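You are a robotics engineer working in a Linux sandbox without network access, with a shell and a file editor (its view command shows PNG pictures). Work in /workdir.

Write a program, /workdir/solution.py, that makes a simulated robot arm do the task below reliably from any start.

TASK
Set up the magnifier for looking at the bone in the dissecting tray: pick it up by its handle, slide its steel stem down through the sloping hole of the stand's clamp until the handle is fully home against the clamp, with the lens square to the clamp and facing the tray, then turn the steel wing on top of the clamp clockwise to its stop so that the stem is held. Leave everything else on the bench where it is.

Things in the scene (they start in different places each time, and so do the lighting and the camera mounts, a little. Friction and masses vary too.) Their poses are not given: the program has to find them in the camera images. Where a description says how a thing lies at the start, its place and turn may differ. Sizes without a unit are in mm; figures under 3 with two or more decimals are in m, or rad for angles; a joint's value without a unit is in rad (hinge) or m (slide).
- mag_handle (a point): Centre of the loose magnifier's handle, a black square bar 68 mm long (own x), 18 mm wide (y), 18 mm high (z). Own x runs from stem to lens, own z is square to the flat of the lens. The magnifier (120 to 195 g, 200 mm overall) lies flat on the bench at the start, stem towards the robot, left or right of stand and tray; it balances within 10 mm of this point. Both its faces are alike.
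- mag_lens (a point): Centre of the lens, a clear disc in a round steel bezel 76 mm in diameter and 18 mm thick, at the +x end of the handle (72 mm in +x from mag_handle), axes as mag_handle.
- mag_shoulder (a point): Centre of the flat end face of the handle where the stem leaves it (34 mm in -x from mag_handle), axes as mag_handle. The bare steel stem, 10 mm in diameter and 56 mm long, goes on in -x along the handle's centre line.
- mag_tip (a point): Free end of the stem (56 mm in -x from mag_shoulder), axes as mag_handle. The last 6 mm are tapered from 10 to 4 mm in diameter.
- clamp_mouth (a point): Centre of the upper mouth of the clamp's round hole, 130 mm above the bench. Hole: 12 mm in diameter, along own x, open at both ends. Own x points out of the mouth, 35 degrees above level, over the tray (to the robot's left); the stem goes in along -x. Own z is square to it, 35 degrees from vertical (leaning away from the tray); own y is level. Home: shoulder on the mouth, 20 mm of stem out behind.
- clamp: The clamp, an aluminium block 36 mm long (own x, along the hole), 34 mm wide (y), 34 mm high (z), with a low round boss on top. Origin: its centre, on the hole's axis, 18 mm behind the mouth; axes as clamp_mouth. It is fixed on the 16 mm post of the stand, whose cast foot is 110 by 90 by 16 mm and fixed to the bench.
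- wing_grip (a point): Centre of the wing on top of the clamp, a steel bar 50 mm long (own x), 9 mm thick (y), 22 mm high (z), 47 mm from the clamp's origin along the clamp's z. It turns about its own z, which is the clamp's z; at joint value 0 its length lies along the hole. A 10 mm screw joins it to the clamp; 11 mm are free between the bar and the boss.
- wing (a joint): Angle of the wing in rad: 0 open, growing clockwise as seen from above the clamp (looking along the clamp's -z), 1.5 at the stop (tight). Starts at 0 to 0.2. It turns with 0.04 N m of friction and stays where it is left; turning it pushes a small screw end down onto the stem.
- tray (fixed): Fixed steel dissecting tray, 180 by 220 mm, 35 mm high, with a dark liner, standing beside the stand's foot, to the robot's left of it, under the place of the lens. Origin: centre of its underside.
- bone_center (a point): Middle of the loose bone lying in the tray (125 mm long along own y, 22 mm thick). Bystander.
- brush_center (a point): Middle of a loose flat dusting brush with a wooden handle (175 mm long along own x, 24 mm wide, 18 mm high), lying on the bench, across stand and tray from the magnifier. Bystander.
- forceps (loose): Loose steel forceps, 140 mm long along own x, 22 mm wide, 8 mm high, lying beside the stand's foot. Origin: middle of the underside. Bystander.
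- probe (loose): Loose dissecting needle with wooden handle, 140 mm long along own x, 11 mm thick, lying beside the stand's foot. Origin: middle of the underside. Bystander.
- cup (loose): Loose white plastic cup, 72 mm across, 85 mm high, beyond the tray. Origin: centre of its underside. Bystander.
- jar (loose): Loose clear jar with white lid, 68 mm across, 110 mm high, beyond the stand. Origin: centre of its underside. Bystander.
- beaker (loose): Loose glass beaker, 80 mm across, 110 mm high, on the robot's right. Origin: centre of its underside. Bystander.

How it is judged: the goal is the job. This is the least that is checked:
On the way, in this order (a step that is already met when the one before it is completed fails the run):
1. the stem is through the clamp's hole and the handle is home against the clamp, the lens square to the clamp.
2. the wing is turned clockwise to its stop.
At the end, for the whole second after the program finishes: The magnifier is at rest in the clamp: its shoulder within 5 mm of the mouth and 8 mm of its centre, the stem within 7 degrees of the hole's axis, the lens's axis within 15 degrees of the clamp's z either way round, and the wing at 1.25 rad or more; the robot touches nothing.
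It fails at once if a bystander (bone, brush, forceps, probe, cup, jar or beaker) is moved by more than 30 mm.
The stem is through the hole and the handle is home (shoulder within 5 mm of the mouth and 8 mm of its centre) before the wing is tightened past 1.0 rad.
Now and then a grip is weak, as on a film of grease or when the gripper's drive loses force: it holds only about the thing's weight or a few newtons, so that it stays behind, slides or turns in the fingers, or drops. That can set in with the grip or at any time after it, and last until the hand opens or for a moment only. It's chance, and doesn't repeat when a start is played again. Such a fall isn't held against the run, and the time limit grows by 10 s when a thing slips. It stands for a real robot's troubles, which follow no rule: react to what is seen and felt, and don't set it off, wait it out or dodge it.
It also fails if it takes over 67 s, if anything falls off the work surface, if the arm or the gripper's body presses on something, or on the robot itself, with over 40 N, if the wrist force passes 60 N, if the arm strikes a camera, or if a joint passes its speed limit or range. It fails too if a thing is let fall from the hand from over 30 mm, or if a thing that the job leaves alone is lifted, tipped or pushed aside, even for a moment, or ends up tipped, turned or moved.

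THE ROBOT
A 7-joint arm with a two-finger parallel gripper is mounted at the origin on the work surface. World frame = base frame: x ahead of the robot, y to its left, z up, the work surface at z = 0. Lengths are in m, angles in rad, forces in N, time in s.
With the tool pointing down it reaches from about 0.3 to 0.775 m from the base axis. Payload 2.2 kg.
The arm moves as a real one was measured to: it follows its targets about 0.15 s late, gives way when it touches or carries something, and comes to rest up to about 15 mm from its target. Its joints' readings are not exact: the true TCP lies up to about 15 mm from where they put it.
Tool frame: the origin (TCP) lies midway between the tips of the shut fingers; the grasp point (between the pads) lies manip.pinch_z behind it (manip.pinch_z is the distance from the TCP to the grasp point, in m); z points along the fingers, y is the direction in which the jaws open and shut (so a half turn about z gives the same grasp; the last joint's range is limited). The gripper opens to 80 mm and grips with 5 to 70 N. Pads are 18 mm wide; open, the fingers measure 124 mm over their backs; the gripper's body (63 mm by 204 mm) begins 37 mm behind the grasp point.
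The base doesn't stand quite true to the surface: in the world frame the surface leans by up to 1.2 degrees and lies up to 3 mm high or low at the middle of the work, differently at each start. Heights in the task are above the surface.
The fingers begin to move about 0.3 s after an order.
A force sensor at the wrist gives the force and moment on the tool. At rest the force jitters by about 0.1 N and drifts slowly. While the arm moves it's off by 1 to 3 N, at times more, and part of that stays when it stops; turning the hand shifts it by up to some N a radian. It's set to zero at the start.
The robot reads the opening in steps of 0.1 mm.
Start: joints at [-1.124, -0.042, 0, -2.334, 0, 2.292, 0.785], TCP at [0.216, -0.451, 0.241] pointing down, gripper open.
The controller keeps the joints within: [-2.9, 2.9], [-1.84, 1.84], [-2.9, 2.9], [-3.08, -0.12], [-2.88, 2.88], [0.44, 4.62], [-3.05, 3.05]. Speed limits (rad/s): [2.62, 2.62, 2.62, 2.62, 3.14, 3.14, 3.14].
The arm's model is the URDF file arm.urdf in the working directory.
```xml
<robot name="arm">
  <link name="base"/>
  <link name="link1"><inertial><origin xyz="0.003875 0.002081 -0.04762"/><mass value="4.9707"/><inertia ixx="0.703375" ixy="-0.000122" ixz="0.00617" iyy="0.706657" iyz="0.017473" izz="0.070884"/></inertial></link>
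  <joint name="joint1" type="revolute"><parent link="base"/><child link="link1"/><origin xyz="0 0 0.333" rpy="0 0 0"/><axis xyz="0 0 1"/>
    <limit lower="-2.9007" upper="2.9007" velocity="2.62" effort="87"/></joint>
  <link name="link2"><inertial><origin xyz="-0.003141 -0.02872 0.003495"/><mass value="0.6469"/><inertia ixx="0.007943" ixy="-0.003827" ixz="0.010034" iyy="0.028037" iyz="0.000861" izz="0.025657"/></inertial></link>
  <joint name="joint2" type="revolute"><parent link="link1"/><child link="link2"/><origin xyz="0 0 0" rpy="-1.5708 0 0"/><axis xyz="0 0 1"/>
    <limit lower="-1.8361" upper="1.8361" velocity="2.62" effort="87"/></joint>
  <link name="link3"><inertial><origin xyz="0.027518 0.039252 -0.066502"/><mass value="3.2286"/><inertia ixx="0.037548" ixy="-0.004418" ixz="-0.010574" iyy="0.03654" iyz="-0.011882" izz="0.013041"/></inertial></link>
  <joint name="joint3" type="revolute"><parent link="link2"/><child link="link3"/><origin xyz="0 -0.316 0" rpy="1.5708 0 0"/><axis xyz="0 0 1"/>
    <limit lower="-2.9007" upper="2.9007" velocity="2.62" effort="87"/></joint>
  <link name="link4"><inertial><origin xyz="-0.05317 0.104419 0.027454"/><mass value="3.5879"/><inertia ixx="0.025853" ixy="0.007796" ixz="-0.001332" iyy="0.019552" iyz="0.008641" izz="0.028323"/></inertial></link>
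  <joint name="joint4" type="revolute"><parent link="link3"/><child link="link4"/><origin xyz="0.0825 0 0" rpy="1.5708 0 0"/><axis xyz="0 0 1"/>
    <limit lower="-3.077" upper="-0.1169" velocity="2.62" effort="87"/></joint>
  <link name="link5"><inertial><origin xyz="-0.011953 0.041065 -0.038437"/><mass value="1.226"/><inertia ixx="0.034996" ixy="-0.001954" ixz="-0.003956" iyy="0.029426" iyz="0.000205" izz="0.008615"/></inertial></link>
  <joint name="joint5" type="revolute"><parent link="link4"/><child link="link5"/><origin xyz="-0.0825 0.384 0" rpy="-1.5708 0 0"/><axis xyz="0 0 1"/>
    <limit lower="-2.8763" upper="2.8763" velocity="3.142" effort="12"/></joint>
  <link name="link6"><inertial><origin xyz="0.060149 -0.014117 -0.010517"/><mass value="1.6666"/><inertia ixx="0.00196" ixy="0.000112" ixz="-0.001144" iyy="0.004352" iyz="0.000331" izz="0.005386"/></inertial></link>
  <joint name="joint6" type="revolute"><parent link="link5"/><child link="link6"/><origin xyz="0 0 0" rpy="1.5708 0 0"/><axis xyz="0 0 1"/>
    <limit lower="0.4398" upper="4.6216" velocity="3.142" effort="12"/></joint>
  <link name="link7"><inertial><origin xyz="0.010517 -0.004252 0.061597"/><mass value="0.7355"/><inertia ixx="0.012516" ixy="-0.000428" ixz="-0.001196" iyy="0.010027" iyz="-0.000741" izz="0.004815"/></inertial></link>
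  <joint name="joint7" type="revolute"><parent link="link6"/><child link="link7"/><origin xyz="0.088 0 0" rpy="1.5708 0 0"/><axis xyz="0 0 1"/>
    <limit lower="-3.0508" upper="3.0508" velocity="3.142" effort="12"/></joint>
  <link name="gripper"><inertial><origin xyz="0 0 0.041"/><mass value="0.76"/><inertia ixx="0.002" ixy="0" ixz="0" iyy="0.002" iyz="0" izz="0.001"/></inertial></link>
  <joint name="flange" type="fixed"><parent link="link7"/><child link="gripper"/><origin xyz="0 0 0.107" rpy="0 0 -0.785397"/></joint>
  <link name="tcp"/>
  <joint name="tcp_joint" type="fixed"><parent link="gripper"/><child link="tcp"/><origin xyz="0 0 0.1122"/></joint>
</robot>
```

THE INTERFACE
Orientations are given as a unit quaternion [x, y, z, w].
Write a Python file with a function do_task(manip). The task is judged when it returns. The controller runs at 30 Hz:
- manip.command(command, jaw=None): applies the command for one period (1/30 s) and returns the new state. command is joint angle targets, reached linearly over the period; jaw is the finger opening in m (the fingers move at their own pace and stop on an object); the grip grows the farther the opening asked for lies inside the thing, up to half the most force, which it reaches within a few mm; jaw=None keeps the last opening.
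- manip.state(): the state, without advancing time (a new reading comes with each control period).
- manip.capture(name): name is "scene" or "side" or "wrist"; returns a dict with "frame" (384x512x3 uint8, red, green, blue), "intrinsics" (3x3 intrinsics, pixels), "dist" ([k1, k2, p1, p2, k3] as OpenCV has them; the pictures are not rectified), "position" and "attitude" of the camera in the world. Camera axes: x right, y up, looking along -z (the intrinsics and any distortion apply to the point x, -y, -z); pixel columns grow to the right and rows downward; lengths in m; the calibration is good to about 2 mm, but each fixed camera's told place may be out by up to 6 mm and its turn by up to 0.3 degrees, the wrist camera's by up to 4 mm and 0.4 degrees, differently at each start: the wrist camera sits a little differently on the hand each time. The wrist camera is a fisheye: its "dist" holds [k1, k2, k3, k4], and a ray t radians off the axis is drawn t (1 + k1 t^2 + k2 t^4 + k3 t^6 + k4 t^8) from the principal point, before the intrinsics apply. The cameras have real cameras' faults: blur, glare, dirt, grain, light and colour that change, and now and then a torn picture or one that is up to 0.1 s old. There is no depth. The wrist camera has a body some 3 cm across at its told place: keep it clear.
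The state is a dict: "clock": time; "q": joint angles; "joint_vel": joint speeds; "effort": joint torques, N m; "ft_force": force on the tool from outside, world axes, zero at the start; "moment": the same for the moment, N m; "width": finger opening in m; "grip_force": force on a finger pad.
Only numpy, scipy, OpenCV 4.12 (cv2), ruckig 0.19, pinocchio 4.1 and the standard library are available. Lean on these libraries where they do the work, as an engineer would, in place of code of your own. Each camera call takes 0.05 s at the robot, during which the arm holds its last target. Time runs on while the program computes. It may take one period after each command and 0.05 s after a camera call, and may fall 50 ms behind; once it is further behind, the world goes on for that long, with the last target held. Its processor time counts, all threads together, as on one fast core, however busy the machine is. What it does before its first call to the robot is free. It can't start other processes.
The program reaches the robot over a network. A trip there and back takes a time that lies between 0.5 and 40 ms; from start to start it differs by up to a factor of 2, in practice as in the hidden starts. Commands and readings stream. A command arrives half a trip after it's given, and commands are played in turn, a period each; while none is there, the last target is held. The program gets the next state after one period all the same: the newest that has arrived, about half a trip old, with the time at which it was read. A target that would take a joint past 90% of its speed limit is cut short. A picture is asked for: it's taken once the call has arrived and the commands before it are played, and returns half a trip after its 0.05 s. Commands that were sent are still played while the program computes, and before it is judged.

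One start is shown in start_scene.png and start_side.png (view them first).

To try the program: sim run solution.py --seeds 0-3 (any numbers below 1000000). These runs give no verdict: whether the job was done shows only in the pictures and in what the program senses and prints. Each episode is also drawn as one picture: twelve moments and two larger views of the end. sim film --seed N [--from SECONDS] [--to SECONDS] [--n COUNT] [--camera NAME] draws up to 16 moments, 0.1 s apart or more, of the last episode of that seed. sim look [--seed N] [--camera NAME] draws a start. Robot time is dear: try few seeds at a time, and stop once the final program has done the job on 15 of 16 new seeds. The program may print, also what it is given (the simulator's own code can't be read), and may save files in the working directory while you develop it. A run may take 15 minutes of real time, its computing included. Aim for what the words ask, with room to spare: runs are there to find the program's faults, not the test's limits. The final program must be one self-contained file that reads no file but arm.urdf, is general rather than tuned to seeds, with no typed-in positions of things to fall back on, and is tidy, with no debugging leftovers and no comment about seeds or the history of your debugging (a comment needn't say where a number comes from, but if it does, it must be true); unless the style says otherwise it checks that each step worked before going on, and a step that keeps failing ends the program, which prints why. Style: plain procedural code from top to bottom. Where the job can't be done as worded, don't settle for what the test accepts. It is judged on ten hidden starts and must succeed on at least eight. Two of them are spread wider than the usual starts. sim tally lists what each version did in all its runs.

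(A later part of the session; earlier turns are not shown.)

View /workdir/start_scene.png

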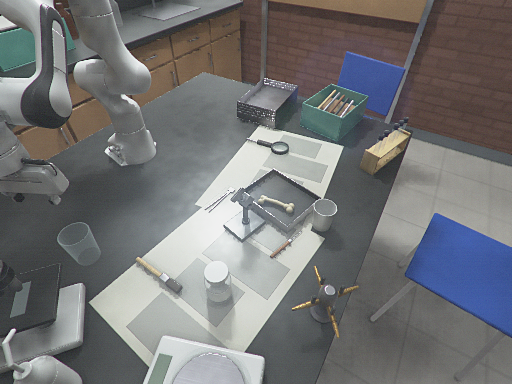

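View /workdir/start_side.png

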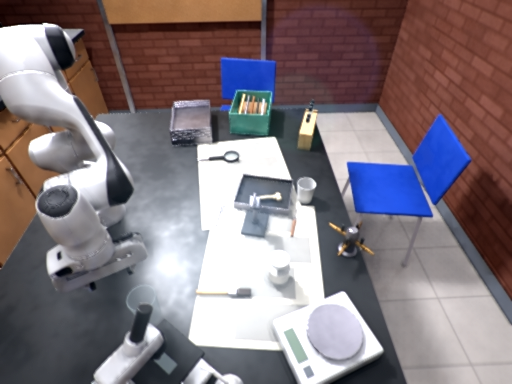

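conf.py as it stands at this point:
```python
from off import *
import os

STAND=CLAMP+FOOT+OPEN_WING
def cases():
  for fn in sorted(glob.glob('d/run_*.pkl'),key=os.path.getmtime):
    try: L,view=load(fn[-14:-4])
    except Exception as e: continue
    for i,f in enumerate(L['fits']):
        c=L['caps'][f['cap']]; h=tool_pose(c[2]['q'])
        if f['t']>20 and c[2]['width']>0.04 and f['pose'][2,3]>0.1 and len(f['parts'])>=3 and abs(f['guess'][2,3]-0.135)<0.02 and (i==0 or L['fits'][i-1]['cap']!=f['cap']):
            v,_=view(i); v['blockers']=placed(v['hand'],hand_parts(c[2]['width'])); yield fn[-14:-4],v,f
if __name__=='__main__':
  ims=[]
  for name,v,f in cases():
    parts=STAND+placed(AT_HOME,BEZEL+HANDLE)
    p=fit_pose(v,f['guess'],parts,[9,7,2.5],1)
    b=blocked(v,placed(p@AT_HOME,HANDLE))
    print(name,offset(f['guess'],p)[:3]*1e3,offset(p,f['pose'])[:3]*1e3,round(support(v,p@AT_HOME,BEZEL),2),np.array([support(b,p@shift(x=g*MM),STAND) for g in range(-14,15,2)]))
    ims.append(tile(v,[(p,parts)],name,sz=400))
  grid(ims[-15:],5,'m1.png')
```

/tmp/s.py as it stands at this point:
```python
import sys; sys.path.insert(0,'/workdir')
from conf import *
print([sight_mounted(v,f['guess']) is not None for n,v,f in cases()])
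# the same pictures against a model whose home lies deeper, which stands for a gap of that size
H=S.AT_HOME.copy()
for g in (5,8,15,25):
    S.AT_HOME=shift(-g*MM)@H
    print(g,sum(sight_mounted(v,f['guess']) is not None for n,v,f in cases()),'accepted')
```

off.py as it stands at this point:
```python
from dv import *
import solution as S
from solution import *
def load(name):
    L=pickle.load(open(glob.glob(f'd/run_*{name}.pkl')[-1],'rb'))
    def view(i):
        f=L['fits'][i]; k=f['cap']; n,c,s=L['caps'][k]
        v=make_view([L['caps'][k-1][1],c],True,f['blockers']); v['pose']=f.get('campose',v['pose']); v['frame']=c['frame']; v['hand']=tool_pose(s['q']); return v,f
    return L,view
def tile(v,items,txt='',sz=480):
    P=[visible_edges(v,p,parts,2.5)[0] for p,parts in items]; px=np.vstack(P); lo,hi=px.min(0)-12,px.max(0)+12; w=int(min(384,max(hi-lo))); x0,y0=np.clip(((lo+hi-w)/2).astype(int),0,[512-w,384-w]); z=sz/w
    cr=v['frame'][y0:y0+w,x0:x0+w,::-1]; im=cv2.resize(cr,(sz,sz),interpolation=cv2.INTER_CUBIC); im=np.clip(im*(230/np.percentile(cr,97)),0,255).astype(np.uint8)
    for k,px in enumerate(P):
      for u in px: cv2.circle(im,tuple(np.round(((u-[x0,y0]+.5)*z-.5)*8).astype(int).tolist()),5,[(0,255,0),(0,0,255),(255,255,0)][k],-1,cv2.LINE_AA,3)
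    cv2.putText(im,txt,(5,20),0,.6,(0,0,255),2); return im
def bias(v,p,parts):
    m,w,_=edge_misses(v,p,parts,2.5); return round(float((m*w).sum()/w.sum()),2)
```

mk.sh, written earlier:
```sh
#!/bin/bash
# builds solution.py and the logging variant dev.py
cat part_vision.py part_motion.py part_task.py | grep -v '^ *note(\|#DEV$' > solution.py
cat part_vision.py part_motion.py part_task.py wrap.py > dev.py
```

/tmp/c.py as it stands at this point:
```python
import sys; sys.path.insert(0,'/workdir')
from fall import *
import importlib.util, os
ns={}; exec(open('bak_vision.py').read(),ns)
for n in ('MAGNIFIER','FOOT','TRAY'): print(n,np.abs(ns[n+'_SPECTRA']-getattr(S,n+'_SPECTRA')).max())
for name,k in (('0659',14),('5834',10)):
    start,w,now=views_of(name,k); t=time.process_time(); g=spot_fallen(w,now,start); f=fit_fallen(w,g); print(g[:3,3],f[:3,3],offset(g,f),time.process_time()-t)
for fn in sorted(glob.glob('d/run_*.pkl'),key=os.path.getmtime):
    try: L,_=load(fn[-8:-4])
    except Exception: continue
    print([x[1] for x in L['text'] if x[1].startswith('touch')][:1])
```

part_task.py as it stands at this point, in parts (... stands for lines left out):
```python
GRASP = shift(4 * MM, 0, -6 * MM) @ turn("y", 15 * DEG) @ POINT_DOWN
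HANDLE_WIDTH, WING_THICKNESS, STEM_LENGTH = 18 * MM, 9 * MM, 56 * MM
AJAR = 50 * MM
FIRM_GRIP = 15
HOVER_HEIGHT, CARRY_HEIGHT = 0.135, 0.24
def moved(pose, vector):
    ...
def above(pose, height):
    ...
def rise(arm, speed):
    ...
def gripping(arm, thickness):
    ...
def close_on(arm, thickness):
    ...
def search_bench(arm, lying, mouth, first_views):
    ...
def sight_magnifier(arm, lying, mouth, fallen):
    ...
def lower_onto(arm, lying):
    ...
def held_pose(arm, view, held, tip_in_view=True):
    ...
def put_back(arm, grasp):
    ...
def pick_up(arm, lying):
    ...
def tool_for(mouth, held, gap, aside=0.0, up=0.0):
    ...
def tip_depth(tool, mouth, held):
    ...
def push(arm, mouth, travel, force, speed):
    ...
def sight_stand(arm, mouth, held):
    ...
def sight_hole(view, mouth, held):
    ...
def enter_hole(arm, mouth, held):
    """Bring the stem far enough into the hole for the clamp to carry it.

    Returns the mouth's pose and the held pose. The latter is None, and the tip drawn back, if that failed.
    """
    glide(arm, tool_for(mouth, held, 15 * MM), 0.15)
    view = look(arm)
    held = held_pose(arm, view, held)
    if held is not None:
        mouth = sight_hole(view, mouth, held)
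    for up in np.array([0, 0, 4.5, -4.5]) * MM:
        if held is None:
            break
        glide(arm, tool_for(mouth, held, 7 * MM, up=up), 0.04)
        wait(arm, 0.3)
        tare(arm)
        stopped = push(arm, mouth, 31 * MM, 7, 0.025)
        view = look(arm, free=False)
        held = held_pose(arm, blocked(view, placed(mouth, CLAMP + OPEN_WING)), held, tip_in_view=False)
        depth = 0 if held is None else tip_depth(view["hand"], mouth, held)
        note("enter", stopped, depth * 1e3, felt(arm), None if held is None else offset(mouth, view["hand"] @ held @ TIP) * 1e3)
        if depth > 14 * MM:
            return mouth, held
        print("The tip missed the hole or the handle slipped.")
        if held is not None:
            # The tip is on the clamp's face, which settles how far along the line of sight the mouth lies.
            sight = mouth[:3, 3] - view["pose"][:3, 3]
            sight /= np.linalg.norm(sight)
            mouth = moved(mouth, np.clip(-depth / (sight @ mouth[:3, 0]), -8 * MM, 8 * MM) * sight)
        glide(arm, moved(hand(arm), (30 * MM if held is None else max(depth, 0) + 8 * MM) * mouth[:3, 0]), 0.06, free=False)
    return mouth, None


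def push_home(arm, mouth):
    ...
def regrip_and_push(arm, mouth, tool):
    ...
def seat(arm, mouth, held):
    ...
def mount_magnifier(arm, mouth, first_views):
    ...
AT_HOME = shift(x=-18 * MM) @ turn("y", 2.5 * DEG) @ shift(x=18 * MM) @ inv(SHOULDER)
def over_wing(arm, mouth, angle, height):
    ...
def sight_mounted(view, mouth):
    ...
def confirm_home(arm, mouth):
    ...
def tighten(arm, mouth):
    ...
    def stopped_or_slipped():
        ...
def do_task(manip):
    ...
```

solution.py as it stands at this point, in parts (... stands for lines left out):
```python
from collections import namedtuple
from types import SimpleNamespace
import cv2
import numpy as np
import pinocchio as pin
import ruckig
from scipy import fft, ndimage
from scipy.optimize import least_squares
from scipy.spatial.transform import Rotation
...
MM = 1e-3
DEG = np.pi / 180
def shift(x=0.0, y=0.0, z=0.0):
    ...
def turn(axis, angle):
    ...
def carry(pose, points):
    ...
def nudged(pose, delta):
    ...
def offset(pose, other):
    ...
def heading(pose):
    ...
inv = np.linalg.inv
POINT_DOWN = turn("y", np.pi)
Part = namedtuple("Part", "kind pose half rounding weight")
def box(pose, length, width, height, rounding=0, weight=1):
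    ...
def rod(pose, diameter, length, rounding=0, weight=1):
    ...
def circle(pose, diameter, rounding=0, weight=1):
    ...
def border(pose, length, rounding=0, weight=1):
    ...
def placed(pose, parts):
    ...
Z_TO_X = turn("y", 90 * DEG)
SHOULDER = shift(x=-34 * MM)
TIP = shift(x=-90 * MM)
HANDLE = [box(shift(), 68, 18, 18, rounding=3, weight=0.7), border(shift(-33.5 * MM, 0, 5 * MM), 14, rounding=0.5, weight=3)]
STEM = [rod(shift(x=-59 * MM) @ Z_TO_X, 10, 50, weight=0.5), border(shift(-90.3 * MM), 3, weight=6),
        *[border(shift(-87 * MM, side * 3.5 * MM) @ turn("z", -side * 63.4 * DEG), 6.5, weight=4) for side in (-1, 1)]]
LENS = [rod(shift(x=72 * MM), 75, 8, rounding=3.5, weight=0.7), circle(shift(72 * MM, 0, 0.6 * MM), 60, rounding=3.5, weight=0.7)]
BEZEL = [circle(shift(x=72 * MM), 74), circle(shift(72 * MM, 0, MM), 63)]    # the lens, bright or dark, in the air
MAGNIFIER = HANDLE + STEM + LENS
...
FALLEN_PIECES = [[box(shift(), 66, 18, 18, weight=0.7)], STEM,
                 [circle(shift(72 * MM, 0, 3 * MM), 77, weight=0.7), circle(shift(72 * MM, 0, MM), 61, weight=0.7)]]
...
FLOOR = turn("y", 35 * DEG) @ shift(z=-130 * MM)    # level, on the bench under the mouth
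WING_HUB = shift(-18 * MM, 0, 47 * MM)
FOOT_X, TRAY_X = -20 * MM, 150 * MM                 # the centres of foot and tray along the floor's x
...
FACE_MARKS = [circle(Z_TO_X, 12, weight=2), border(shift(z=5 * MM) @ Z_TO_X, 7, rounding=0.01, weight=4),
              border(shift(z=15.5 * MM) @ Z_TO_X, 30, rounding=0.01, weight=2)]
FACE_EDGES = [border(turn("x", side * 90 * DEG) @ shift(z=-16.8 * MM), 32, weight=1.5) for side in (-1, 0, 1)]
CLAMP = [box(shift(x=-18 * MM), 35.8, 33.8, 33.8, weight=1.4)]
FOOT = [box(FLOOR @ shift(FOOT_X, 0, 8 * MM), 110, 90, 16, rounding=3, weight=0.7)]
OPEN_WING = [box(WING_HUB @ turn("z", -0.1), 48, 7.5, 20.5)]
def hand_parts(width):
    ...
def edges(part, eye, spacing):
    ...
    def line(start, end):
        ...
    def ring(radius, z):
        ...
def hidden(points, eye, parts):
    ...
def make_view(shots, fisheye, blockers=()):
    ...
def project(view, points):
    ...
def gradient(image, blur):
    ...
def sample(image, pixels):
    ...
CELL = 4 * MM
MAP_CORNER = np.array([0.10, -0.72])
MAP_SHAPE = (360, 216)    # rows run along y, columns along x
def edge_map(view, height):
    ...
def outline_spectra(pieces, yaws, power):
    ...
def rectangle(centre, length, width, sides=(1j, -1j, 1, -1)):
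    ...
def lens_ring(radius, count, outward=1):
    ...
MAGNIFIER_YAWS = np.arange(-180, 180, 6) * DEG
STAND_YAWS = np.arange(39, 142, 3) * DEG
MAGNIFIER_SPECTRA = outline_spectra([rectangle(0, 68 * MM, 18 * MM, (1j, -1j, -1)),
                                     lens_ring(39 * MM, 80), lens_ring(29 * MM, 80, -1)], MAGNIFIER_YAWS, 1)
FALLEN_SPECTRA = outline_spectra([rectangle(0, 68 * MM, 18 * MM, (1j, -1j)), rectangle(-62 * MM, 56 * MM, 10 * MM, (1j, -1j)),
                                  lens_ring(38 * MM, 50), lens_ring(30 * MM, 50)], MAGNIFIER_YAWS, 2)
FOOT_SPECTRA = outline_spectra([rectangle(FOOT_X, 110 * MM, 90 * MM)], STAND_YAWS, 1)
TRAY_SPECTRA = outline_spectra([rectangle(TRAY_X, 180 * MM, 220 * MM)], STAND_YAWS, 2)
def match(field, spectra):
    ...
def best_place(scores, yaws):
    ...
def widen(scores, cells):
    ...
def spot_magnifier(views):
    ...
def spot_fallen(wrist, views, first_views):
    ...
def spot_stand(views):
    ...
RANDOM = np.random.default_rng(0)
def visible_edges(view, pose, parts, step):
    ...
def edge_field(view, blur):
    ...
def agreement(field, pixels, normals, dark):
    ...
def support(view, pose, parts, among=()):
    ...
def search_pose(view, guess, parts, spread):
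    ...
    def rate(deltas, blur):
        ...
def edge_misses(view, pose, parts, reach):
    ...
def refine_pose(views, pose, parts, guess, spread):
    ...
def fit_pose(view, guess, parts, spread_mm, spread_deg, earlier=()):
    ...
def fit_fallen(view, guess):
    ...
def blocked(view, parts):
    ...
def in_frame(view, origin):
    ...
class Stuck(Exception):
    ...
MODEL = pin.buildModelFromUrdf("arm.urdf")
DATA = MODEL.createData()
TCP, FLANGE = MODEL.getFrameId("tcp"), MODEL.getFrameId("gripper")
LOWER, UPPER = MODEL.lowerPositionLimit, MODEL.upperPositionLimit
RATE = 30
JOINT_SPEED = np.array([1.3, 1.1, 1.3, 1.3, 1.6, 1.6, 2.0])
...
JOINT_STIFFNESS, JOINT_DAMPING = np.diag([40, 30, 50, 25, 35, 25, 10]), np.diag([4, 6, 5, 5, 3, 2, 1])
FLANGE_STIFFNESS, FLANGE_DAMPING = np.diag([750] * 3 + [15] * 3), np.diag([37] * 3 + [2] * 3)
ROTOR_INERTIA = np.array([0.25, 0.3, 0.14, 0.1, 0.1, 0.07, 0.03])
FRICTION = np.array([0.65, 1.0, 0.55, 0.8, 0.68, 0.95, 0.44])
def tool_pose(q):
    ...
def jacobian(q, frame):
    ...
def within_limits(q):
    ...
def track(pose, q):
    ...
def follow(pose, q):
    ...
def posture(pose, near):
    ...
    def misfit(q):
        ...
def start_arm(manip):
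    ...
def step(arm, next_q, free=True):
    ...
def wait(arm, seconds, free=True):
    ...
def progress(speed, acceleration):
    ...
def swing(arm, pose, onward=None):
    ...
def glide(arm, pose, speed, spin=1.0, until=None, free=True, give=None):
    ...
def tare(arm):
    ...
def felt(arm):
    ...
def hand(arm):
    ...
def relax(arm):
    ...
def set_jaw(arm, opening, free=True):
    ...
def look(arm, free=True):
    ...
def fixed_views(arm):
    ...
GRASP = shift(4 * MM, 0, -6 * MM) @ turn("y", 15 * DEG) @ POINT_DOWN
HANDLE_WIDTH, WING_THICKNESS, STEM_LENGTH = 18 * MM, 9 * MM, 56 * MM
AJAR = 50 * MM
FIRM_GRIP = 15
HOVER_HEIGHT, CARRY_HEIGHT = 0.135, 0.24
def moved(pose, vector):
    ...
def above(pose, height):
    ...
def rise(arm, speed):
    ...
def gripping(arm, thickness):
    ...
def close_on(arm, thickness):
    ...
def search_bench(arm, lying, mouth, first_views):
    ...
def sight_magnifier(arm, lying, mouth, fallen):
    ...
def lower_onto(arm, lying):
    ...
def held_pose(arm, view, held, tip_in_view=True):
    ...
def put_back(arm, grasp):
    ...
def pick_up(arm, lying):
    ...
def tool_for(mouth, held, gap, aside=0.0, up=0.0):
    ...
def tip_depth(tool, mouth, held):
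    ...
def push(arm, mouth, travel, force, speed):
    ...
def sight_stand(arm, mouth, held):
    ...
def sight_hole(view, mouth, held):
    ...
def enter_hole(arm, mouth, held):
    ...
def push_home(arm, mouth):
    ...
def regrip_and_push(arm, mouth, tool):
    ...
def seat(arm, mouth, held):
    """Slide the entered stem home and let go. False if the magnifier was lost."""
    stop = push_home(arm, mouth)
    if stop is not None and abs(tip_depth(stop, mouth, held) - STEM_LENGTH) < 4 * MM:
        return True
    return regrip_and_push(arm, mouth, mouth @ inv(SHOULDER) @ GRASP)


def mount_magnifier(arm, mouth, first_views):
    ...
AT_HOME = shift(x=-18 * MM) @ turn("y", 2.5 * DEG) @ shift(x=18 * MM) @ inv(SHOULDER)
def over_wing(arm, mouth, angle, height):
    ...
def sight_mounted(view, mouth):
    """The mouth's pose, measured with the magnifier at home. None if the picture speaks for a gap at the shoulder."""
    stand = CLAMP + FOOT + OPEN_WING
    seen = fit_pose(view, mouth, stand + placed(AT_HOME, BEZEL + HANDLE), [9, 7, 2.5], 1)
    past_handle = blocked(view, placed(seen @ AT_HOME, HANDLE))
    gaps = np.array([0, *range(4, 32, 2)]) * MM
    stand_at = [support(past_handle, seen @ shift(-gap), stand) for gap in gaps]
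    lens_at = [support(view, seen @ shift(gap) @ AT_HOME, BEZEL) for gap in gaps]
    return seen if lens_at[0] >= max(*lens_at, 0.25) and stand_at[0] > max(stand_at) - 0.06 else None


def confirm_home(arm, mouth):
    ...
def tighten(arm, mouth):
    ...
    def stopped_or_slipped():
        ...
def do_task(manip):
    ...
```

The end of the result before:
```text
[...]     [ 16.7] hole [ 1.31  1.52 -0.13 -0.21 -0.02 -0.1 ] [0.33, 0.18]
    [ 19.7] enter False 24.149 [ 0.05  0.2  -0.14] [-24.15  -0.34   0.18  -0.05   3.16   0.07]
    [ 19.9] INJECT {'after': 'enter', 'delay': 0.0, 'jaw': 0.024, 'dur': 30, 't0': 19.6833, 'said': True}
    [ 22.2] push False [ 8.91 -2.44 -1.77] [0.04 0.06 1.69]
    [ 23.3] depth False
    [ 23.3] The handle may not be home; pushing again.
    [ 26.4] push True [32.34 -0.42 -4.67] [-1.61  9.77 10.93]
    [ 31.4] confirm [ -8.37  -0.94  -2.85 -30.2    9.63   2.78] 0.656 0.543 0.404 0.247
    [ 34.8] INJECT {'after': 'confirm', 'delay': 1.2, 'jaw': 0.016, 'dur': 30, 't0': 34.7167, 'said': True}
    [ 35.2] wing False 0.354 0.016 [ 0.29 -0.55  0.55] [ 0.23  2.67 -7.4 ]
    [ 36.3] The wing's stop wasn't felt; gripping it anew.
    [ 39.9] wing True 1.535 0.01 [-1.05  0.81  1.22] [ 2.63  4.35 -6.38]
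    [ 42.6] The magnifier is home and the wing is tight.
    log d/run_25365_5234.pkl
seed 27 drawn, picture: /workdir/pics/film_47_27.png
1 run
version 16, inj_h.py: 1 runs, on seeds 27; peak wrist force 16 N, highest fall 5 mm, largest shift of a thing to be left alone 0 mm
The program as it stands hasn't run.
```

```bash
cd /workdir && cat > /tmp/s.py <<'E'
import sys; sys.path.insert(0,'/workdir')
from conf import *
C=list(cases())
for g in (0,5,8,15):
    BZ=placed(shift(-g*MM),BEZEL); out=[]
    for n,v,f in C:
        seen=fit_pose(v,f['guess'],STAND+placed(AT_HOME,BZ+HANDLE),[9,7,2.5],1)
        b=blocked(v,placed(seen@AT_HOME,HANDLE))
        st=fit_pose(b,seen,STAND,[7,1.5,1.5],.7)
        le=fit_pose(v,st@AT_HOME,BZ,[10,2,1.5],1)
        out.append([offset(st@AT_HOME,le)[0]*1e3,support(b,st,STAND)-support(b,seen,STAND),support(v,le,BZ)-support(v,seen@AT_HOME,BZ)])
    o=np.array(out); print('gap',g); print(o[:,0].round(1)); print(o[:,1]); print(o[:,2])
E
OMP_NUM_THREADS=1 python3 /tmp/s.py
```

```text
gap 0
[-0.8 -6.1 -2.4 -0.9  0.3 -2.   0.4  3.2 -0.3 -0.3 -1.2 -1.  -0.9 -2.  -1.5 -2.  -0.3 -0.9 -0.2  8.1  8.5 -0.9 -1.3 -1.3 -1.4]
[ 0.02  0.02  0.02  0.01  0.01  0.    0.02 -0.04  0.    0.01  0.    0.    0.    0.07  0.01  0.01  0.01  0.    0.01 -0.07 -0.07  0.01 -0.    0.01  0.03]
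[ 0.01  0.24  0.01  0.05  0.01  0.08  0.01  0.02  0.02 -0.01  0.03  0.02  0.03 -0.    0.05  0.09  0.01  0.02  0.03  0.    0.01  0.02  0.06  0.04  0.07]
gap 5
[ 3.6 -0.3  1.4  2.   4.6  0.9  2.7  7.9  1.6  3.8  1.9  1.6  1.6  2.3  1.3  1.5  3.3  1.7  3.3 12.1  2.9  2.   2.6  1.7  2. ]
[ 0.05  0.02  0.    0.06  0.01  0.01  0.04 -0.06  0.02  0.01  0.01  0.01  0.01  0.02 -0.    0.02 -0.01  0.01  0.03 -0.04  0.04  0.03  0.02  0.03  0.03]
[ 0.02  0.02  0.03 -0.03  0.05  0.02  0.06 -0.   -0.    0.08 -0.03 -0.01 -0.    0.04  0.04  0.01  0.04 -0.    0.07  0.01 -0.    0.02  0.04 -0.01  0.01]
gap 8
[ 6.8  2.2  3.2  4.1  5.6  2.8  6.9  5.7  3.5  6.8  4.   3.9  3.8  4.5  2.5  4.   6.4  3.9  7.4 14.7  5.4  3.8  4.6  5.8  2.9]
[ 0.14 -0.01 -0.02  0.11  0.01  0.02  0.04 -0.02  0.05  0.03  0.02  0.02  0.02  0.04 -0.02  0.01 -0.01  0.02  0.02  0.07  0.07  0.01  0.04  0.01 -0.02]
[0.01 0.02 0.03 0.   0.06 0.04 0.24 0.04 0.03 0.21 0.07 0.06 0.07 0.19 0.05 0.14 0.17 0.08 0.26 0.02 0.02 0.15 0.17 0.16 0.09]
gap 15
[12.2  5.4  8.6 13.4 13.  10.6 14.4  9.6 12.  13.8 12.1 12.1 11.9 11.3 10.  11.4 13.5 12.1 13.7 21.5 21.5 11.7 11.7 12.1  9.7]
[0.03 0.   0.   0.02 0.01 0.01 0.23 0.03 0.16 0.01 0.01 0.01 0.01 0.01 0.09 0.02 0.13 0.01 0.02 0.16 0.08 0.03 0.14 0.15 0.02]
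[ 0.34  0.15  0.21  0.54  0.4   0.38  0.03  0.33  0.01  0.52  0.41  0.43  0.4   0.47  0.03  0.46  0.01  0.43  0.5  -0.    0.    0.47  0.07  0.    0.36]
```

```bash
cd /workdir && cat > /tmp/s.py <<'E'
import sys; sys.path.insert(0,'/workdir')
from off import *
import os
o=[]
for fn in sorted(glob.glob('d/run_*.pkl'),key=os.path.getmtime):
    try: L,_=load(fn[-14:-4])
    except Exception: continue
    o+=[x[1] for x in L['text'] if x[1].startswith('depth')]
print(o)
E
python3 /tmp/s.py; python3 - <<'E'
t=open('/workdir/part_task.py').read()
t=t.replace('''    """The mouth's pose, measured with the magnifier at home. None if the picture speaks for a gap at the shoulder."""''','''    """The mouth's pose, measured with the magnifier at home. None if that is missing or stands well out of the clamp.

    A gap of a few mm doesn't show from here; that is for the push to feel.
    """''')
t=t.replace("abs(tip_depth(stop, mouth, held) - STEM_LENGTH) < 4 * MM","-2 * MM < tip_depth(stop, mouth, held) - STEM_LENGTH < 5 * MM")
open('/workdir/part_task.py','w').write(t)
E
./mk.sh; python3 -m pyflakes solution.py 2>&1 | head; awk 'length>125' solution.py; sed -n '/picking up the magnifier/,$p' solution.py
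```

```text
['depth 56.836', 'depth 57.585', 'depth 27.293', 'depth 57.195', 'depth 57.391', 'depth 58.283', 'depth 57.196', 'depth 56.987', 'depth 57.422', 'depth 57.937', 'depth 57.066', 'depth 56.775', 'depth 57.887', 'depth 57.512', 'depth False', 'depth 57.533', 'depth 58.189', 'depth False']
solution.py:862:9: local variable 'stopped' is assigned to but never used
LENS = [rod(shift(x=72 * MM), 75, 8, rounding=3.5, weight=0.7), circle(shift(72 * MM, 0, 0.6 * MM), 60, rounding=3.5, weight=0.7)]
FALLEN_SPECTRA = outline_spectra([rectangle(0, 68 * MM, 18 * MM, (1j, -1j)), rectangle(-62 * MM, 56 * MM, 10 * MM, (1j, -1j)),
    for tries, climbers, blurs in ((8000, 40, (2.5, 2.5, 2.5, 1.6, 1.6, 1.6, 1.6)), (1500, 10, (1.6, 1.6, 1.0, 1.0, 1.0, 1.0))):
# ---------------------------------------------------------------- picking up the magnifier

# The tool in the magnifier's frame. The wrist camera is on the stem's side, so that it sees tip and hole together,
# and the hand leans towards the lens, which keeps its body clear of the wing.
GRASP = shift(4 * MM, 0, -6 * MM) @ turn("y", 15 * DEG) @ POINT_DOWN
HANDLE_WIDTH, WING_THICKNESS, STEM_LENGTH = 18 * MM, 9 * MM, 56 * MM
AJAR = 50 * MM
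FIRM_GRIP = 15
HOVER_HEIGHT, CARRY_HEIGHT = 0.135, 0.24


def moved(pose, vector):
    return shift(*vector) @ pose


def above(pose, height):
    return shift(z=height) @ pose


def rise(arm, speed):
    """Straight up to where the hand and what it carries clear everything on the bench."""
    if hand(arm)[2, 3] < CARRY_HEIGHT - 0.02:
        glide(arm, above(hand(arm), CARRY_HEIGHT - hand(arm)[2, 3]), speed)


def gripping(arm, thickness):
    return abs(arm.state["width"] - thickness) < 1.5 * MM and arm.state["grip_force"] > 0.1


def close_on(arm, thickness):
    """Grip, and grip anew if the fingers' drive is weak. Tells whether the fingers hold a thing of that thickness."""
    for _ in range(3):
        set_jaw(arm, 0.0, free=False)
        wait(arm, 0.1, free=False)
        if not gripping(arm, thickness) or arm.state["grip_force"] > FIRM_GRIP:
            break
        print("The grip is weak; gripping anew.")
        set_jaw(arm, thickness + 10 * MM, free=False)
    return gripping(arm, thickness)


def search_bench(arm, lying, mouth, first_views):
    """Rough pose of a magnifier lost on its way to the stand, from high above that way and from the fixed cameras."""
    arm.jaw = 0.08
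    rise(arm, 0.3)
    for share in (0.5, 0.9, 0.1):
        x, y, _ = lying[:3, 3] + share * (carry(mouth, np.array([0.1, 0, 0])) - lying[:3, 3])
        swing(arm, shift(min(x, 0.55), y, 0.36) @ turn("z", heading(hand(arm)) + np.pi) @ POINT_DOWN)
        view = look(arm)
        found = fit_fallen(view, spot_fallen(view, fixed_views(arm), first_views))
        if found is not None:
            return found
    raise Stuck("the magnifier can't be found")


def sight_magnifier(arm, lying, mouth, fallen):
    """Hover over the magnifier's rough pose and measure its pose from there. None if it isn't there."""
    x, y, _ = carry(inv(lying), carry(mouth, np.array([-0.03, 0, 0.02])))
    if -0.13 < x < 0.1 and abs(y) < 0.125:
        raise Stuck("the magnifier lies too close to the stand for the hand")
    arm.jaw = 0.08
    if np.abs(offset(hand(arm), lying @ GRASP)[[0, 1, 5]] / [0.1, 0.1, 0.3]).max() > 1:
        rise(arm, 0.3)
        swing(arm, above(lying @ GRASP, CARRY_HEIGHT), lying @ GRASP)
    glide(arm, above(lying @ GRASP, HOVER_HEIGHT), 0.3)
    view = look(arm)
    if not fallen:
        seen = fit_pose(view, lying, MAGNIFIER, [13, 13, 7], [1.2, 1.2, 4])
        if support(view, seen, MAGNIFIER) > 0.23:
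            return seen
    return fit_fallen(view, lying)


def lower_onto(arm, lying):
    """Bring the fingers round the handle, feeling for the bench. Returns the tool's pose."""
    grasp = lying @ GRASP
    arm.jaw = 40 * MM
    tare(arm)
    if glide(arm, above(grasp, 14 * MM), 0.14, until=lambda: felt(arm)[2] > 10):
        rise(arm, 0.2)
        raise Stuck("something is in the hand's way to the magnifier")
    wait(arm, 0.25)
    tare(arm)
    if glide(arm, above(grasp, -14 * MM), 0.03, until=lambda: felt(arm)[2] > 3, free=False):
        grasp = above(grasp, hand(arm)[2, 3] - grasp[2, 3] + 1.5 * MM)
    glide(arm, grasp, 0.05, free=False)
    return grasp


def held_pose(arm, view, held, tip_in_view=True):
    """The magnifier's pose in the tool frame, given where it was. None if it has slipped too far to work with.

    As long as it hasn't slipped, all views of it count together, which tells its outline from passing glints.
    """
    if not gripping(arm, HANDLE_WIDTH):
        return None
    parts = HANDLE + STEM
    view = in_frame(view, view["hand"])
    if tip_in_view:
        held = fit_pose(view, held, parts, [7, 2.5, 3.5], [0.3, 2.5, 0.8], arm.held_views)
        arm.held_views.append(view)
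    slipped = fit_pose(view, held, parts, [10, 0.5, 3], [0.3, 9 if tip_in_view else 3, 0.5])
    if support(view, slipped, parts) > support(view, held, parts) + 0.1:
        held, arm.held_views = slipped, [view]
    x, _, z, _, pitch, _ = offset(inv(GRASP), held)
    usable = abs(x) < 18 * MM and abs(z) < 12 * MM and abs(pitch) < 12 * DEG
    return held if usable and support(view, held, parts) > 0.12 else None


def put_back(arm, grasp):
    """Lay the magnifier down where it was picked up. Coming in on a slope lays a drooping lens out flat."""
    if gripping(arm, HANDLE_WIDTH):
        lensward = (grasp @ inv(GRASP))[:3, 0]
        if np.linalg.norm(offset(hand(arm), grasp)[:3]) > 0.1:
            rise(arm, 0.2)
            swing(arm, above(grasp, CARRY_HEIGHT), grasp)
            glide(arm, moved(above(grasp, 0.12), 0.04 * lensward), 0.25)
        tare(arm)
        glide(arm, grasp, 0.09, until=lambda: felt(arm)[2] > 15, free=False)
        wait(arm, 0.2, free=False)
    set_jaw(arm, AJAR, free=False)


def pick_up(arm, lying):
    """Grip the handle and lift. Returns the tool's pose at the grasp and the held pose, which is None on failure."""
    grasp = lower_onto(arm, lying)
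    if not close_on(arm, HANDLE_WIDTH):
        return grasp, None
    held = inv(hand(arm)) @ lying
    held[:3, :3] = inv(GRASP)[:3, :3]
    arm.held_views = []
    glide(arm, above(grasp, 70 * MM), 0.12)
    view = look(arm)
    return grasp, held_pose(arm, view, held) if arm.state["grip_force"] > FIRM_GRIP else None


# ---------------------------------------------------------------- sliding the stem home

def tool_for(mouth, held, gap, aside=0.0, up=0.0):
    """The tool pose that lines the held magnifier up with the hole, its tip a gap before the mouth."""
    return mouth @ shift(gap, aside, up) @ inv(held @ TIP)


def tip_depth(tool, mouth, held):
    return -offset(mouth, tool @ held @ TIP)[0]


def push(arm, mouth, travel, force, speed):
    """Move along the hole, giving way sideways. Tells whether the force was met before the travel ran out."""
    return glide(arm, moved(tool_pose(arm.q), -travel * mouth[:3, 0]), speed, free=False, give=mouth[:3, 1:3],
                 until=lambda: felt(arm) @ mouth[:3, 0] > force)


def sight_stand(arm, mouth, held):
    """Carry the magnifier to the stand and measure the stand from one side, where the clamp stands out best.

    Returns the mouth's pose (None if it can't be made out) and the held pose.
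    """
    rise(arm, 0.25)
    parts = CLAMP + FACE_MARKS + FOOT + OPEN_WING
    swing(arm, tool_for(mouth, held, 60 * MM, 0.1, 70 * MM), tool_for(mouth, held, -20 * MM))
    for aside, enough in ((0.1, 0.3), (-0.09, 0.25), (0.06, 0.2)):
        glide(arm, tool_for(mouth, held, 60 * MM, aside, 70 * MM), 0.2)
        view = look(arm)
        held = held_pose(arm, view, held)
        if held is None:
            break
        past_hand = blocked(view, placed(view["hand"] @ held, MAGNIFIER))
        seen = fit_pose(past_hand, mouth, parts, 13, [1.5, 1.5, 3])
        if support(past_hand, seen, CLAMP + OPEN_WING, FOOT) > enough:
            return seen, held
    return None, held


def sight_hole(view, mouth, held):
    view = blocked(view, placed(view["hand"] @ held, MAGNIFIER) + placed(mouth, OPEN_WING))
    seen = fit_pose(view, mouth, FACE_MARKS + FACE_EDGES, [2.5, 3, 1.8], 0.2)
    return seen


def enter_hole(arm, mouth, held):
    """Bring the stem far enough into the hole for the clamp to carry it.

    Returns the mouth's pose and the held pose. The latter is None, and the tip drawn back, if that failed.
    """
    glide(arm, tool_for(mouth, held, 15 * MM), 0.15)
    view = look(arm)
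    held = held_pose(arm, view, held)
    if held is not None:
        mouth = sight_hole(view, mouth, held)
    for up in np.array([0, 0, 4.5, -4.5]) * MM:
        if held is None:
            break
        glide(arm, tool_for(mouth, held, 7 * MM, up=up), 0.04)
        wait(arm, 0.3)
        tare(arm)
        stopped = push(arm, mouth, 31 * MM, 7, 0.025)
        view = look(arm, free=False)
        held = held_pose(arm, blocked(view, placed(mouth, CLAMP + OPEN_WING)), held, tip_in_view=False)
        depth = 0 if held is None else tip_depth(view["hand"], mouth, held)
        if depth > 14 * MM:
            return mouth, held
        print("The tip missed the hole or the handle slipped.")
        if held is not None:
            # The tip is on the clamp's face, which settles how far along the line of sight the mouth lies.
            sight = mouth[:3, 3] - view["pose"][:3, 3]
            sight /= np.linalg.norm(sight)
            mouth = moved(mouth, np.clip(-depth / (sight @ mouth[:3, 0]), -8 * MM, 8 * MM) * sight)
        glide(arm, moved(hand(arm), (30 * MM if held is None else max(depth, 0) + 8 * MM) * mouth[:3, 0]), 0.06, free=False)
    return mouth, None


def push_home(arm, mouth):
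    """Push until the shoulder stops on the clamp or the fingers come near it, and let go.

    Returns the tool's pose at the stop, or None if none was felt.
    """
    room = offset(mouth, tool_pose(arm.q))[0] - 8 * MM
    stopped = push(arm, mouth, room, 13, 0.035)
    wait(arm, 0.15, free=False)
    stop = hand(arm)
    glide(arm, moved(stop, -4 * MM * mouth[:3, 0]), 0.05, free=False)
    set_jaw(arm, AJAR, free=False)
    return stop if stopped else None


def regrip_and_push(arm, mouth, tool):
    """Take a fresh grip on the handle in the clamp and push again. False if the magnifier isn't there."""
    for _ in range(3):
        print("The handle may not be home; pushing again.")
        glide(arm, moved(tool, 6 * MM * mouth[:3, 0]), 0.12)
        wait(arm, 0.2)
        tare(arm)
        if not close_on(arm, HANDLE_WIDTH):
            return False
        if push_home(arm, mouth) is not None:
            return True
    raise Stuck("the handle slides in the fingers instead of going home")


def seat(arm, mouth, held):
    """Slide the entered stem home and let go. False if the magnifier was lost."""
    stop = push_home(arm, mouth)
    if stop is not None and -2 * MM < tip_depth(stop, mouth, held) - STEM_LENGTH < 5 * MM:
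        return True
    return regrip_and_push(arm, mouth, mouth @ inv(SHOULDER) @ GRASP)


def mount_magnifier(arm, mouth, first_views):
    """Get the magnifier from the bench into the clamp, starting over when it slips. Returns the mouth's pose."""
    lying, fallen = spot_magnifier(first_views), False
    for _ in range(5):
        seen = sight_magnifier(arm, lying, mouth, fallen)
        if seen is None:
            print("The magnifier isn't where it was expected.")
            lying, fallen = search_bench(arm, lying, mouth, first_views), True
            continue
        lying = seen
        grasp, held = pick_up(arm, lying)
        if held is None:
            print("The magnifier didn't come up properly.")
            put_back(arm, grasp)
            continue
        seen, held = sight_stand(arm, mouth, held)
        if held is not None and seen is None:
            put_back(arm, grasp)
            raise Stuck("the clamp can't be made out")
        if held is not None:
            mouth, held = enter_hole(arm, seen, held)
        if held is not None and seat(arm, mouth, held):
            return mouth
        if gripping(arm, HANDLE_WIDTH):
            print("Laying the magnifier down to take a new grip.")
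            put_back(arm, grasp)
        else:
            print("The magnifier has dropped.")
            lying, fallen = search_bench(arm, lying, mouth, first_views), True
    raise Stuck("the magnifier could not be brought into the clamp")


# ---------------------------------------------------------------- tightening the wing

# The magnifier in the mouth's frame when it is home, drooping by the hole's play.
AT_HOME = shift(x=-18 * MM) @ turn("y", 2.5 * DEG) @ shift(x=18 * MM) @ inv(SHOULDER)


def over_wing(arm, mouth, angle, height):
    """The tool pose with the grasp point a height over the wing's centre, when the wing is at an angle."""
    return mouth @ WING_HUB @ turn("z", np.pi - angle) @ shift(z=height - arm.manip.pinch_z) @ POINT_DOWN


def sight_mounted(view, mouth):
    """The mouth's pose, measured with the magnifier at home. None if that is missing or stands well out of the clamp.

    A gap of a few mm doesn't show from here; that is for the push to feel.
    """
    stand = CLAMP + FOOT + OPEN_WING
    seen = fit_pose(view, mouth, stand + placed(AT_HOME, BEZEL + HANDLE), [9, 7, 2.5], 1)
    past_handle = blocked(view, placed(seen @ AT_HOME, HANDLE))
    gaps = np.array([0, *range(4, 32, 2)]) * MM
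    stand_at = [support(past_handle, seen @ shift(-gap), stand) for gap in gaps]
    lens_at = [support(view, seen @ shift(gap) @ AT_HOME, BEZEL) for gap in gaps]
    return seen if lens_at[0] >= max(*lens_at, 0.25) and stand_at[0] > max(stand_at) - 0.06 else None


def confirm_home(arm, mouth):
    """Turn the hand round for the wing and see that the handle is home. Returns the mouth's pose as seen from there."""
    home = mouth @ inv(SHOULDER) @ GRASP
    for _ in range(3):
        glide(arm, moved(hand(arm), 0.1 * mouth[:3, 2]), 0.2)
        swing(arm, moved(over_wing(arm, mouth, 0.1, 60 * MM), 0.06 * mouth[:3, 1]), over_wing(arm, mouth, 0.8, 0))
        seen = sight_mounted(look(arm), mouth)
        if seen is not None:
            return seen
        swing(arm, moved(home, 0.1 * mouth[:3, 2]), home)
        if not regrip_and_push(arm, mouth, home):
            raise Stuck("the magnifier is not in the clamp")
    raise Stuck("the handle won't go home")


def tighten(arm, mouth):
    """Turn the wing until its stop is felt. While the fingers lie flat on it, its angle is the hand's."""
    angle = 0.1

    def stopped_or_slipped():
        nonlocal angle
        if not gripping(arm, WING_THICKNESS):
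            return True
        angle = -heading(inv(mouth) @ hand(arm))
        return (arm.state["moment"] - arm.rest_moment) @ mouth[:3, 2] > 0.45

    glide(arm, over_wing(arm, mouth, angle, 35 * MM), 0.15)
    for _ in range(4):
        glide(arm, over_wing(arm, mouth, min(angle, 1.4), 2 * MM), 0.12)
        wait(arm, 0.2)
        tare(arm)
        tight = close_on(arm, WING_THICKNESS)
        tight = tight and glide(arm, over_wing(arm, mouth, 1.8, 2 * MM), 0.1, spin=0.8, until=stopped_or_slipped,
                                free=False, give=mouth[:3, :2])
        wait(arm, 0.15, free=False)
        tight = tight and gripping(arm, WING_THICKNESS) and angle > 1.42
        relax(arm)
        set_jaw(arm, AJAR, free=False)
        if tight:
            break
        print("The wing's stop wasn't felt; gripping it anew.")
    glide(arm, moved(hand(arm), 0.06 * mouth[:3, 2]), 0.15)
    wait(arm, 0.3)
    if not tight:
        raise Stuck("the wing won't turn to its stop")


def do_task(manip):
    arm = start_arm(manip)
    try:
        views = fixed_views(arm)
        mouth, score = spot_stand(views)
        if score < 0.25:
            raise Stuck("the stand can't be found")
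        mouth = mount_magnifier(arm, mouth, views)
        mouth = confirm_home(arm, mouth)
        tighten(arm, mouth)
        print("The magnifier is home and the wing is tight.")
    except Stuck as reason:
        print(f"Stopped: {reason}.")
```

```bash
cd /workdir && python3 - <<'E'
t=open('part_task.py').read()
t=t.replace("        stopped = push(arm, mouth, 31 * MM, 7, 0.025)\n","        push(arm, mouth, 31 * MM, 7, 0.025)\n").replace('note("enter", stopped, ','note("enter", ')
t=t.replace('''    seen = fit_pose(view, mouth, FACE_MARKS + FACE_EDGES, [2.5, 3, 1.8], 0.2)
    note("hole", offset(mouth, seen) * 1e3, [round(support(view, seen, p), 2) for p in (FACE_MARKS, FACE_EDGES)])
    return seen
''','''    return fit_pose(view, mouth, FACE_MARKS + FACE_EDGES, [2.5, 3, 1.8], 0.2)
''').replace('''def sight_hole(view, mouth, held):
''','''def sight_hole(view, mouth, held):
    """The mouth's pose from close by, seen past the held stem."""
''')
open('part_task.py','w').write(t)
E
./mk.sh; cat sweep.py; cat > /tmp/s.py <<'E'
import sys; sys.path.insert(0,'/workdir')
from off import *
import os
for fn in sorted(glob.glob('d/*.pkl'),key=os.path.getmtime):
    try: L=pickle.load(open(fn,'rb')); print([x[1] for x in L['text'] if x[1].startswith(('rough','magnifier'))])
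    except Exception: pass
E
python3 /tmp/s.py | sort -u
```

```text
import sys
from dv import *
import solution as S
from solution import *
def run(seed):
    r=np.random.default_rng(seed); Q=[]
    def st(arm,q,free=True): arm.q=q; arm.state={'q':q,'ft_force':np.zeros(3)}; Q.append(within_limits(q))
    S.step=st
    q0=np.array([-1.124,-0.042,0,-2.334,0,2.292,0.785]); arm=SimpleNamespace(q=q0,state={'q':q0},manip=SimpleNamespace(pinch_z=.0088))
    ly=shift(r.uniform(.37,.62),r.choice([-1,1])*r.uniform(.15,.46),.009)@turn('z',r.uniform(-1,1)*(3.14 if ALL else 1.0))
    ly[:2,3]*=min(1,.69/np.hypot(*ly[:2,3]))
    m=shift(r.uniform(.41,.66),r.uniform(-.27,.06))@turn('z',r.uniform(58,105)*DEG)@inv(FLOOR); h=inv(GRASP)@turn('y',r.normal()*.06)
    pert=lambda p,a,b:nudged(p,np.r_[r.uniform(-a,a,3),r.uniform(-.03,.03,2),r.uniform(-b,b)])
    errs=[];minz=[];tag='';tc=[]
    def g(p,v,**k): t=time.process_time(); glide(arm,p,v,**k); tc.append((tag,len(Q))); errs.append(np.abs(offset(tool_pose(Q[-1]),p)).max() if tag in('grasp','B','turn') else 0)
    def sw(*a):
        n=len(Q); swing(arm,*a); minz.append(min(tool_pose(q)[2,3] for q in Q[n:]))
    try:
        tag='top'; sw(above(ly@GRASP,.24),ly@GRASP); tag='hover'; g(above(ly@GRASP,.135),.3); ly=pert(ly,.02,.12); tag='grasp'; g(above(ly@GRASP,.014),.2); g(above(ly@GRASP,-.025),.03); tag='lift'; g(above(ly@GRASP,.07),.12); g(above(ly@GRASP,.24),.25)
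        tag='A'; sw(tool_for(m,h,.06,.1,.07),tool_for(m,h,-.02)); m=pert(m,.015,.08); tag='B'; g(tool_for(m,h,.015),.15); g(tool_for(m,h,-.08),.035); tag='up'; g(moved(tool_for(m,h,-.056),.1*m[:3,2]),.2)
        tag='W'; n=len(Q); sw(moved(over_wing(arm,m,.1,.06),.06*m[:3,1]),over_wing(arm,m,.8,0)); wz=min(offset(m,tool_pose(q))[2] for q in Q[n:]); g(over_wing(arm,m,.1,.035),.15); g(over_wing(arm,m,.1,.002),.12); tag='turn'; g(over_wing(arm,m,1.8,.002),.1,spin=.8); g(over_wing(arm,m,1.5,.06),.15)
    except Stuck: return f'FAIL {seed} {tag} {ly[:2,3]} {heading(ly):.2f} {m[:2,3]} {heading(m):.2f}'
    Q=np.array(Q); v=np.abs(np.diff(Q,axis=0))*30/np.array([2.62]*4+[3.14]*3); a=np.abs(np.diff(Q,2,axis=0)).max()*900
    if max(errs)>.01 or a>45 or v.max()>.7:
        k=np.abs(np.diff(Q,2,axis=0)).max(1).argmax(); print(seed,[t for t,n in tc if n>k][:1],a,Q[k],ly[:2,3],heading(ly),m[:2,3],heading(m))
    return [max(errs)*1e3,v.max(),a,np.minimum(Q-LOWER,UPPER-Q).min(),*minz[:2],wz,len(Q)/30,np.abs(Q[:,2]).max(),Q[:,1].max(),seed]
ALL=len(sys.argv)>1
if __name__=='__main__':
    from multiprocessing import Pool
    R=Pool(4).map(run,range(1000)); F=[r for r in R if isinstance(r,str)]; print(len(F)); print('\n'.join(F[:25])); X=np.array([r for r in R if not isinstance(r,str)])
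    np.set_printoptions(precision=3); print('err vel acc margin z1 z2 wz T q3 q2'); print(np.percentile(X,[0,2,50,98,100],axis=0)); print(X[np.argsort(X[:,5])[:3]],X[np.argsort(X[:,2])[-3:]])
['rough [ 0.41 -0.32  0.01] 0.105 0.664 [ 0.62 -0.09  0.13] 1.309 0.487']
['rough [ 0.42 -0.22  0.01] 0.733 0.602 [ 0.55 -0.05  0.13] 1.309 0.58']
['rough [ 0.43 -0.36  0.01] 0.314 0.663 [ 0.57 -0.21  0.13] 1.414 0.542']
['rough [ 0.44 -0.13  0.13] 1.414 0.454', 'magnifier [0.46 0.38 0.01] 0.0']
['rough [ 0.44 -0.39  0.01] 0.105 0.687 [ 0.58 -0.18  0.13] 1.518 0.526']
['rough [ 0.45 -0.26  0.01] 0.41887902047863906 0.61027217 [0.53 0.   0.13] 1.3089969389957472 0.43123376']
['rough [ 0.47 -0.41  0.01] -0.41887902047863906 0.7286573 [ 0.57 -0.14  0.13] 1.2566370614359172 0.48346093']
['rough [ 0.48 -0.12  0.13] 1.466 0.544', 'magnifier [0.61 0.23 0.01] -0.419']
['rough [ 0.51 -0.04  0.13] 1.257 0.615', 'magnifier [ 0.49 -0.24  0.01] 0.209']
['rough [ 0.54 -0.24  0.01] 0.1047197551196598 0.64495635 [ 0.48 -0.05  0.13] 1.361356816555577 0.5934912']
['rough [ 0.57 -0.22  0.01] 0.419 0.605 [ 0.55 -0.03  0.13] 1.257 0.58']
['rough [ 0.62 -0.05  0.13] 1.414 0.479', 'magnifier [ 0.54 -0.34  0.01] -0.105']
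['rough [ 0.63 -0.03  0.13] 1.518 0.507', 'magnifier [0.44 0.31 0.01] 0.524']
['rough [ 0.66 -0.09  0.13] 1.361 0.549', 'magnifier [ 0.48 -0.27  0.01] 0.314']
['rough [0.41 0.32 0.01] 0.419 0.527 [ 0.44 -0.03  0.13] 1.257 0.533']
['rough [0.44 0.31 0.01] 0.524 0.622 [ 0.63 -0.03  0.13] 1.518 0.507']
['rough [0.46 0.22 0.01] -0.41887902047863906 0.6120304 [ 0.54 -0.14  0.13] 1.2042771838760873 0.60479605']
['rough [0.49 0.17 0.01] 0.0 0.622 [ 0.44 -0.19  0.13] 1.257 0.466']
['rough [0.5  0.34 0.01] 0.314 0.574 [ 0.56 -0.08  0.13] 1.466 0.498']
['rough [0.51 0.35 0.01] 0.628 0.589 [ 0.48 -0.23  0.13] 1.204 0.568']
['rough [0.52 0.27 0.01] 0.419 0.605 [ 0.48 -0.19  0.13] 1.257 0.449']
['rough [0.54 0.22 0.01] -0.209 0.604 [ 0.48 -0.1   0.13] 1.571 0.566']
['rough [0.55 0.23 0.01] 0.105 0.606 [ 0.6  -0.07  0.13] 1.571 0.563']
['rough [0.56 0.31 0.01] 0.314 0.574 [ 0.45 -0.08  0.13] 1.361 0.503']
['rough [0.58 0.26 0.01] 0.5235987755982988 0.6463748 [ 0.6  -0.24  0.13] 1.413716694115407 0.5167717']
```

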